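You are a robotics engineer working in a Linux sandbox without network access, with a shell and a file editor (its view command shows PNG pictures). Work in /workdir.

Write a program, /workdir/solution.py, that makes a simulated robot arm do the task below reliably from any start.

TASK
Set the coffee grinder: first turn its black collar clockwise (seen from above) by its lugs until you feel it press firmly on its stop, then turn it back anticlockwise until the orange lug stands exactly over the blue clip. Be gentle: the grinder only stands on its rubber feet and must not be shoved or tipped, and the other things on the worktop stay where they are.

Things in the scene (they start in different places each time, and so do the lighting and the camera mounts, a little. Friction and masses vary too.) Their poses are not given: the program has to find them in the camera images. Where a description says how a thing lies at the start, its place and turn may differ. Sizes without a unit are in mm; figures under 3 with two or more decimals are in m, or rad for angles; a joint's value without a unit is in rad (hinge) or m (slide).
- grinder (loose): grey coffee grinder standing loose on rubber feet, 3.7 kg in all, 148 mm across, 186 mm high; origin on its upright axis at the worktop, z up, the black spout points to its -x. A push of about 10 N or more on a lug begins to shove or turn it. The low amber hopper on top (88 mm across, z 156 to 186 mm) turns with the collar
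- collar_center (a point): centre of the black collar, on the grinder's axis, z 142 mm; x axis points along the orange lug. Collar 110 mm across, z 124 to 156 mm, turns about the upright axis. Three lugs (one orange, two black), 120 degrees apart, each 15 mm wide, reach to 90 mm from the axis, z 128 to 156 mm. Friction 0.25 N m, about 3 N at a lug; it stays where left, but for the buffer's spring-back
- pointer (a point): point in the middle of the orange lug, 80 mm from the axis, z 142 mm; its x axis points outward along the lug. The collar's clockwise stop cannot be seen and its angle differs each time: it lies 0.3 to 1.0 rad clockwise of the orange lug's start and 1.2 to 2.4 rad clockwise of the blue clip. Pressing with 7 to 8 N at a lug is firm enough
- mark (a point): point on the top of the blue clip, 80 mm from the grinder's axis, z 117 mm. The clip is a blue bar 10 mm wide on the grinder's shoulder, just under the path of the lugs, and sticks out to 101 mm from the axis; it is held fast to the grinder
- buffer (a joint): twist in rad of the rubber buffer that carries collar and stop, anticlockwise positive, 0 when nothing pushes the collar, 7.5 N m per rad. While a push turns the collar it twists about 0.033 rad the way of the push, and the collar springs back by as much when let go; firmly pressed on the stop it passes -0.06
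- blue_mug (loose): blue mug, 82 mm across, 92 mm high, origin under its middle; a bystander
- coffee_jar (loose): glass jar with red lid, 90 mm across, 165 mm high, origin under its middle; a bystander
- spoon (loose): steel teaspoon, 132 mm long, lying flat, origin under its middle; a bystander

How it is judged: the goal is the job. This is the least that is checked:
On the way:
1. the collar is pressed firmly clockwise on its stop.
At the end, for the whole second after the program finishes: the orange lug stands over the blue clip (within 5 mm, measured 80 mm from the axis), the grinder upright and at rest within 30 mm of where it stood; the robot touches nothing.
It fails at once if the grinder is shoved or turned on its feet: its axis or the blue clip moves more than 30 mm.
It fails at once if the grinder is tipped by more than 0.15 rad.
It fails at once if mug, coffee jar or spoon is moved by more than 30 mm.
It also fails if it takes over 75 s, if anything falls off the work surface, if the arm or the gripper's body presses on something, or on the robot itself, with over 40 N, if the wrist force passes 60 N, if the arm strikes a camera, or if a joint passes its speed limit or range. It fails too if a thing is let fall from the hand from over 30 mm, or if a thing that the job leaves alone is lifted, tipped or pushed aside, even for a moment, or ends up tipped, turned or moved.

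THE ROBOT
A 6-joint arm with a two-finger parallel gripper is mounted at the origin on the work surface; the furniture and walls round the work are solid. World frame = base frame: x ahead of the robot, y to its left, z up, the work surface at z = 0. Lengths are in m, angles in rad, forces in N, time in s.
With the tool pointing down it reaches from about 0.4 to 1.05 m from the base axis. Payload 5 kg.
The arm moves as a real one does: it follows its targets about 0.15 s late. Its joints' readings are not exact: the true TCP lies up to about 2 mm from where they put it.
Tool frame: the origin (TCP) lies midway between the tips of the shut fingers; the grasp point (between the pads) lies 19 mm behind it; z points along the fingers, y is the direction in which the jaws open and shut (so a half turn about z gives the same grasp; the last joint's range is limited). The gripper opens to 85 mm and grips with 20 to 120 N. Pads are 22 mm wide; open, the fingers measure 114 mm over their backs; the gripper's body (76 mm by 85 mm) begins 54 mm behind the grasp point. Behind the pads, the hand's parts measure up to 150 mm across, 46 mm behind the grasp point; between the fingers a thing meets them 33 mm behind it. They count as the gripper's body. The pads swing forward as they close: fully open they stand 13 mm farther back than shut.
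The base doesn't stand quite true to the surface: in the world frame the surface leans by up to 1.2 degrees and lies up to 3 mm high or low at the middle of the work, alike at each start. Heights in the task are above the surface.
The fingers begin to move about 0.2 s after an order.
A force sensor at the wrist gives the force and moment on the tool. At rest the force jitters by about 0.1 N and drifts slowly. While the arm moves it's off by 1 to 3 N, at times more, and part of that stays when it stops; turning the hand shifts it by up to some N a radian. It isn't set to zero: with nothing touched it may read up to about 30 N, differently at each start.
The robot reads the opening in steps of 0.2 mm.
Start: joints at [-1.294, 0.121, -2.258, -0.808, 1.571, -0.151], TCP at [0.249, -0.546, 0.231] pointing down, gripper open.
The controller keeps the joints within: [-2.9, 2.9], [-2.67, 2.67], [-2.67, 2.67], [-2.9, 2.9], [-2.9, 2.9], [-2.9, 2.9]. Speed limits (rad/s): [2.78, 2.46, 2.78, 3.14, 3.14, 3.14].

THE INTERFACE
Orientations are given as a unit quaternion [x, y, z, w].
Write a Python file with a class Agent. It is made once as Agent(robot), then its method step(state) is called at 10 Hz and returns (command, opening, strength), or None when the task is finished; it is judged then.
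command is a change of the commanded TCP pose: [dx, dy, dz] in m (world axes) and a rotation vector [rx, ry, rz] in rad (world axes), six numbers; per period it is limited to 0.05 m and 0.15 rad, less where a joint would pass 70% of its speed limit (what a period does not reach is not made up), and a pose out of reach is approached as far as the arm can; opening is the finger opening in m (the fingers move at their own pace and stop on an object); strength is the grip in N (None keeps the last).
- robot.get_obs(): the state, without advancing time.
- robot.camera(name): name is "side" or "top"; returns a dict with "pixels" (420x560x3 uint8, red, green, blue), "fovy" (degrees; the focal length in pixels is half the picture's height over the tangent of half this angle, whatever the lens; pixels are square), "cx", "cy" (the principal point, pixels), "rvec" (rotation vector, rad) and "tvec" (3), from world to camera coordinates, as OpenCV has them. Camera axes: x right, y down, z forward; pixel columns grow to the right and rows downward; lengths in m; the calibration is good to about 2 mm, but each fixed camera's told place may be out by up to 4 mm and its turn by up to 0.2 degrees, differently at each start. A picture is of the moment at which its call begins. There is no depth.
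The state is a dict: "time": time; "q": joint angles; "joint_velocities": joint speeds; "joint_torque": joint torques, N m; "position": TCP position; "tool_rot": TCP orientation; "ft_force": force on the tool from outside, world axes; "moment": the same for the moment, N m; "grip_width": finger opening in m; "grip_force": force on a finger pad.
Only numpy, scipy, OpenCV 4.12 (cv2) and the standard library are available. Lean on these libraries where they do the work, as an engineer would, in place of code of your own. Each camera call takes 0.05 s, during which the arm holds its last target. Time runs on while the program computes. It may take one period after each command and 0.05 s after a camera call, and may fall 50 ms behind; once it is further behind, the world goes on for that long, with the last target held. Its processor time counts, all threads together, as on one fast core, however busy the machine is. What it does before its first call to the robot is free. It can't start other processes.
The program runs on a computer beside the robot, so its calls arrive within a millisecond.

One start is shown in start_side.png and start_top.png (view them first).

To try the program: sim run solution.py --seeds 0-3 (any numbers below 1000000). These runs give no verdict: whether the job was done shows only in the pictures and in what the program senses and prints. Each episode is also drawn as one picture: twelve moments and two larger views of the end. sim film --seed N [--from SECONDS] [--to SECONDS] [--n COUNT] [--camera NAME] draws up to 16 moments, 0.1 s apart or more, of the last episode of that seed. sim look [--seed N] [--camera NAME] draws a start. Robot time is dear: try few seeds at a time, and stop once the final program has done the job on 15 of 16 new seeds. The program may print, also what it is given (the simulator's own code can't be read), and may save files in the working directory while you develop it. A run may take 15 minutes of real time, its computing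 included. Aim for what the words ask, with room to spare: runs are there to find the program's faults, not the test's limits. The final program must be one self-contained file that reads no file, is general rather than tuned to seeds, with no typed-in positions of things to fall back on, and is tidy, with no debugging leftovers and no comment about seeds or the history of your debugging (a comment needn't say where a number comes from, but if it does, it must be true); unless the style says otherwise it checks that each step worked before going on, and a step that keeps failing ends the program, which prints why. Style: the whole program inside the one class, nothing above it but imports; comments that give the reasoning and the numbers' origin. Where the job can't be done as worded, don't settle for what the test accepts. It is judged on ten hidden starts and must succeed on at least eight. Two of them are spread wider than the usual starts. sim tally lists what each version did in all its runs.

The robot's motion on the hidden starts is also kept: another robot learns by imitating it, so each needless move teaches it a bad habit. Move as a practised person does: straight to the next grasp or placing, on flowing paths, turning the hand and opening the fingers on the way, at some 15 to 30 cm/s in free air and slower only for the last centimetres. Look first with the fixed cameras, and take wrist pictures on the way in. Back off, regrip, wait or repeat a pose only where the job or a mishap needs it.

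View /workdir/start_side.png

View /workdir/start_top.png

```bash
cd /workdir; ls -la; sim --help; sim run --help; sim look --help; nproc; python3 -V
```

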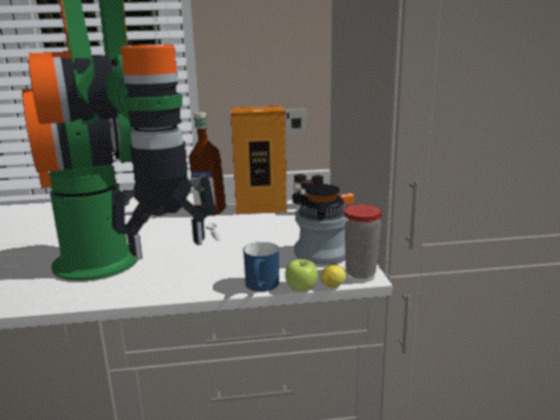

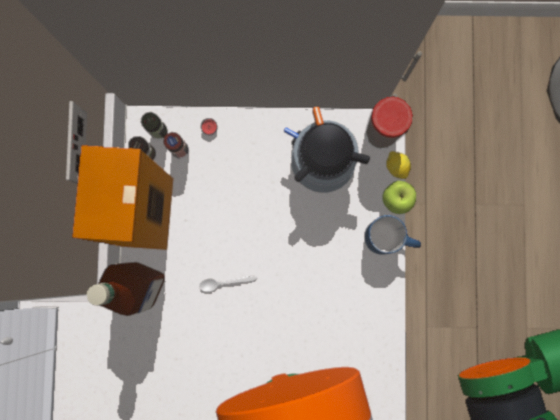

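```text
total 668
drwxr-xr-x  3 agent agent   4096 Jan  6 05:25 .
drwxr-xr-x 23 root  root    4096 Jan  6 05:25 ..
drwxr-xr-x  2 agent agent   4096 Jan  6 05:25 pics
-rw-r--r--  1 agent agent 365162 Jan  1  1970 start_side.png
-rw-r--r--  1 agent agent 300828 Jan  1  1970 start_top.png
usage: sim [-h] {run,look,film,tally} ...

positional arguments:
  {run,look,film,tally}

options:
  -h, --help            show this help message and exit
usage: sim run [-h] [--seeds SEEDS] [--film] program

positional arguments:
  program

options:
  -h, --help     show this help message and exit
  --seeds SEEDS
  --film
usage: sim look [-h] [--seed SEED] [--camera CAMERA]

options:
  -h, --help       show this help message and exit
  --seed SEED
  --camera CAMERA
4
Python 3.13.15
```

```bash
cd /workdir; for s in 0 1 2 3 4 5 6 7; do sim look --seed $s; done; ls -la . pics; sim tally
```

```text
picture: /workdir/pics/look_1.png
picture: /workdir/pics/look_2.png
picture: /workdir/pics/look_3.png
picture: /workdir/pics/look_4.png
picture: /workdir/pics/look_5.png
picture: /workdir/pics/look_6.png
picture: /workdir/pics/look_7.png
picture: /workdir/pics/look_8.png
.:
total 668
drwxr-xr-x  3 agent agent   4096 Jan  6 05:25 .
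drwxr-xr-x 23 root  root    4096 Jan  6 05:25 ..
drwxr-xr-x  2 agent agent   4096 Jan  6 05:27 pics
-rw-r--r--  1 agent agent 365162 Jan  1  1970 start_side.png
-rw-r--r--  1 agent agent 300828 Jan  1  1970 start_top.png

pics:
total 2892
drwxr-xr-x 2 agent agent   4096 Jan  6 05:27 .
drwxr-xr-x 3 agent agent   4096 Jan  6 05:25 ..
-rw-r--r-- 1 agent agent 363747 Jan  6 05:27 look_1.png
-rw-r--r-- 1 agent agent 362471 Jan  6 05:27 look_2.png
-rw-r--r-- 1 agent agent 364690 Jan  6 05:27 look_3.png
-rw-r--r-- 1 agent agent 367751 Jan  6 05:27 look_4.png
-rw-r--r-- 1 agent agent 362108 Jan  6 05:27 look_5.png
-rw-r--r-- 1 agent agent 374110 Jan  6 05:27 look_6.png
-rw-r--r-- 1 agent agent 364645 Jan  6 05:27 look_7.png
-rw-r--r-- 1 agent agent 374175 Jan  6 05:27 look_8.png
no runs yet
```

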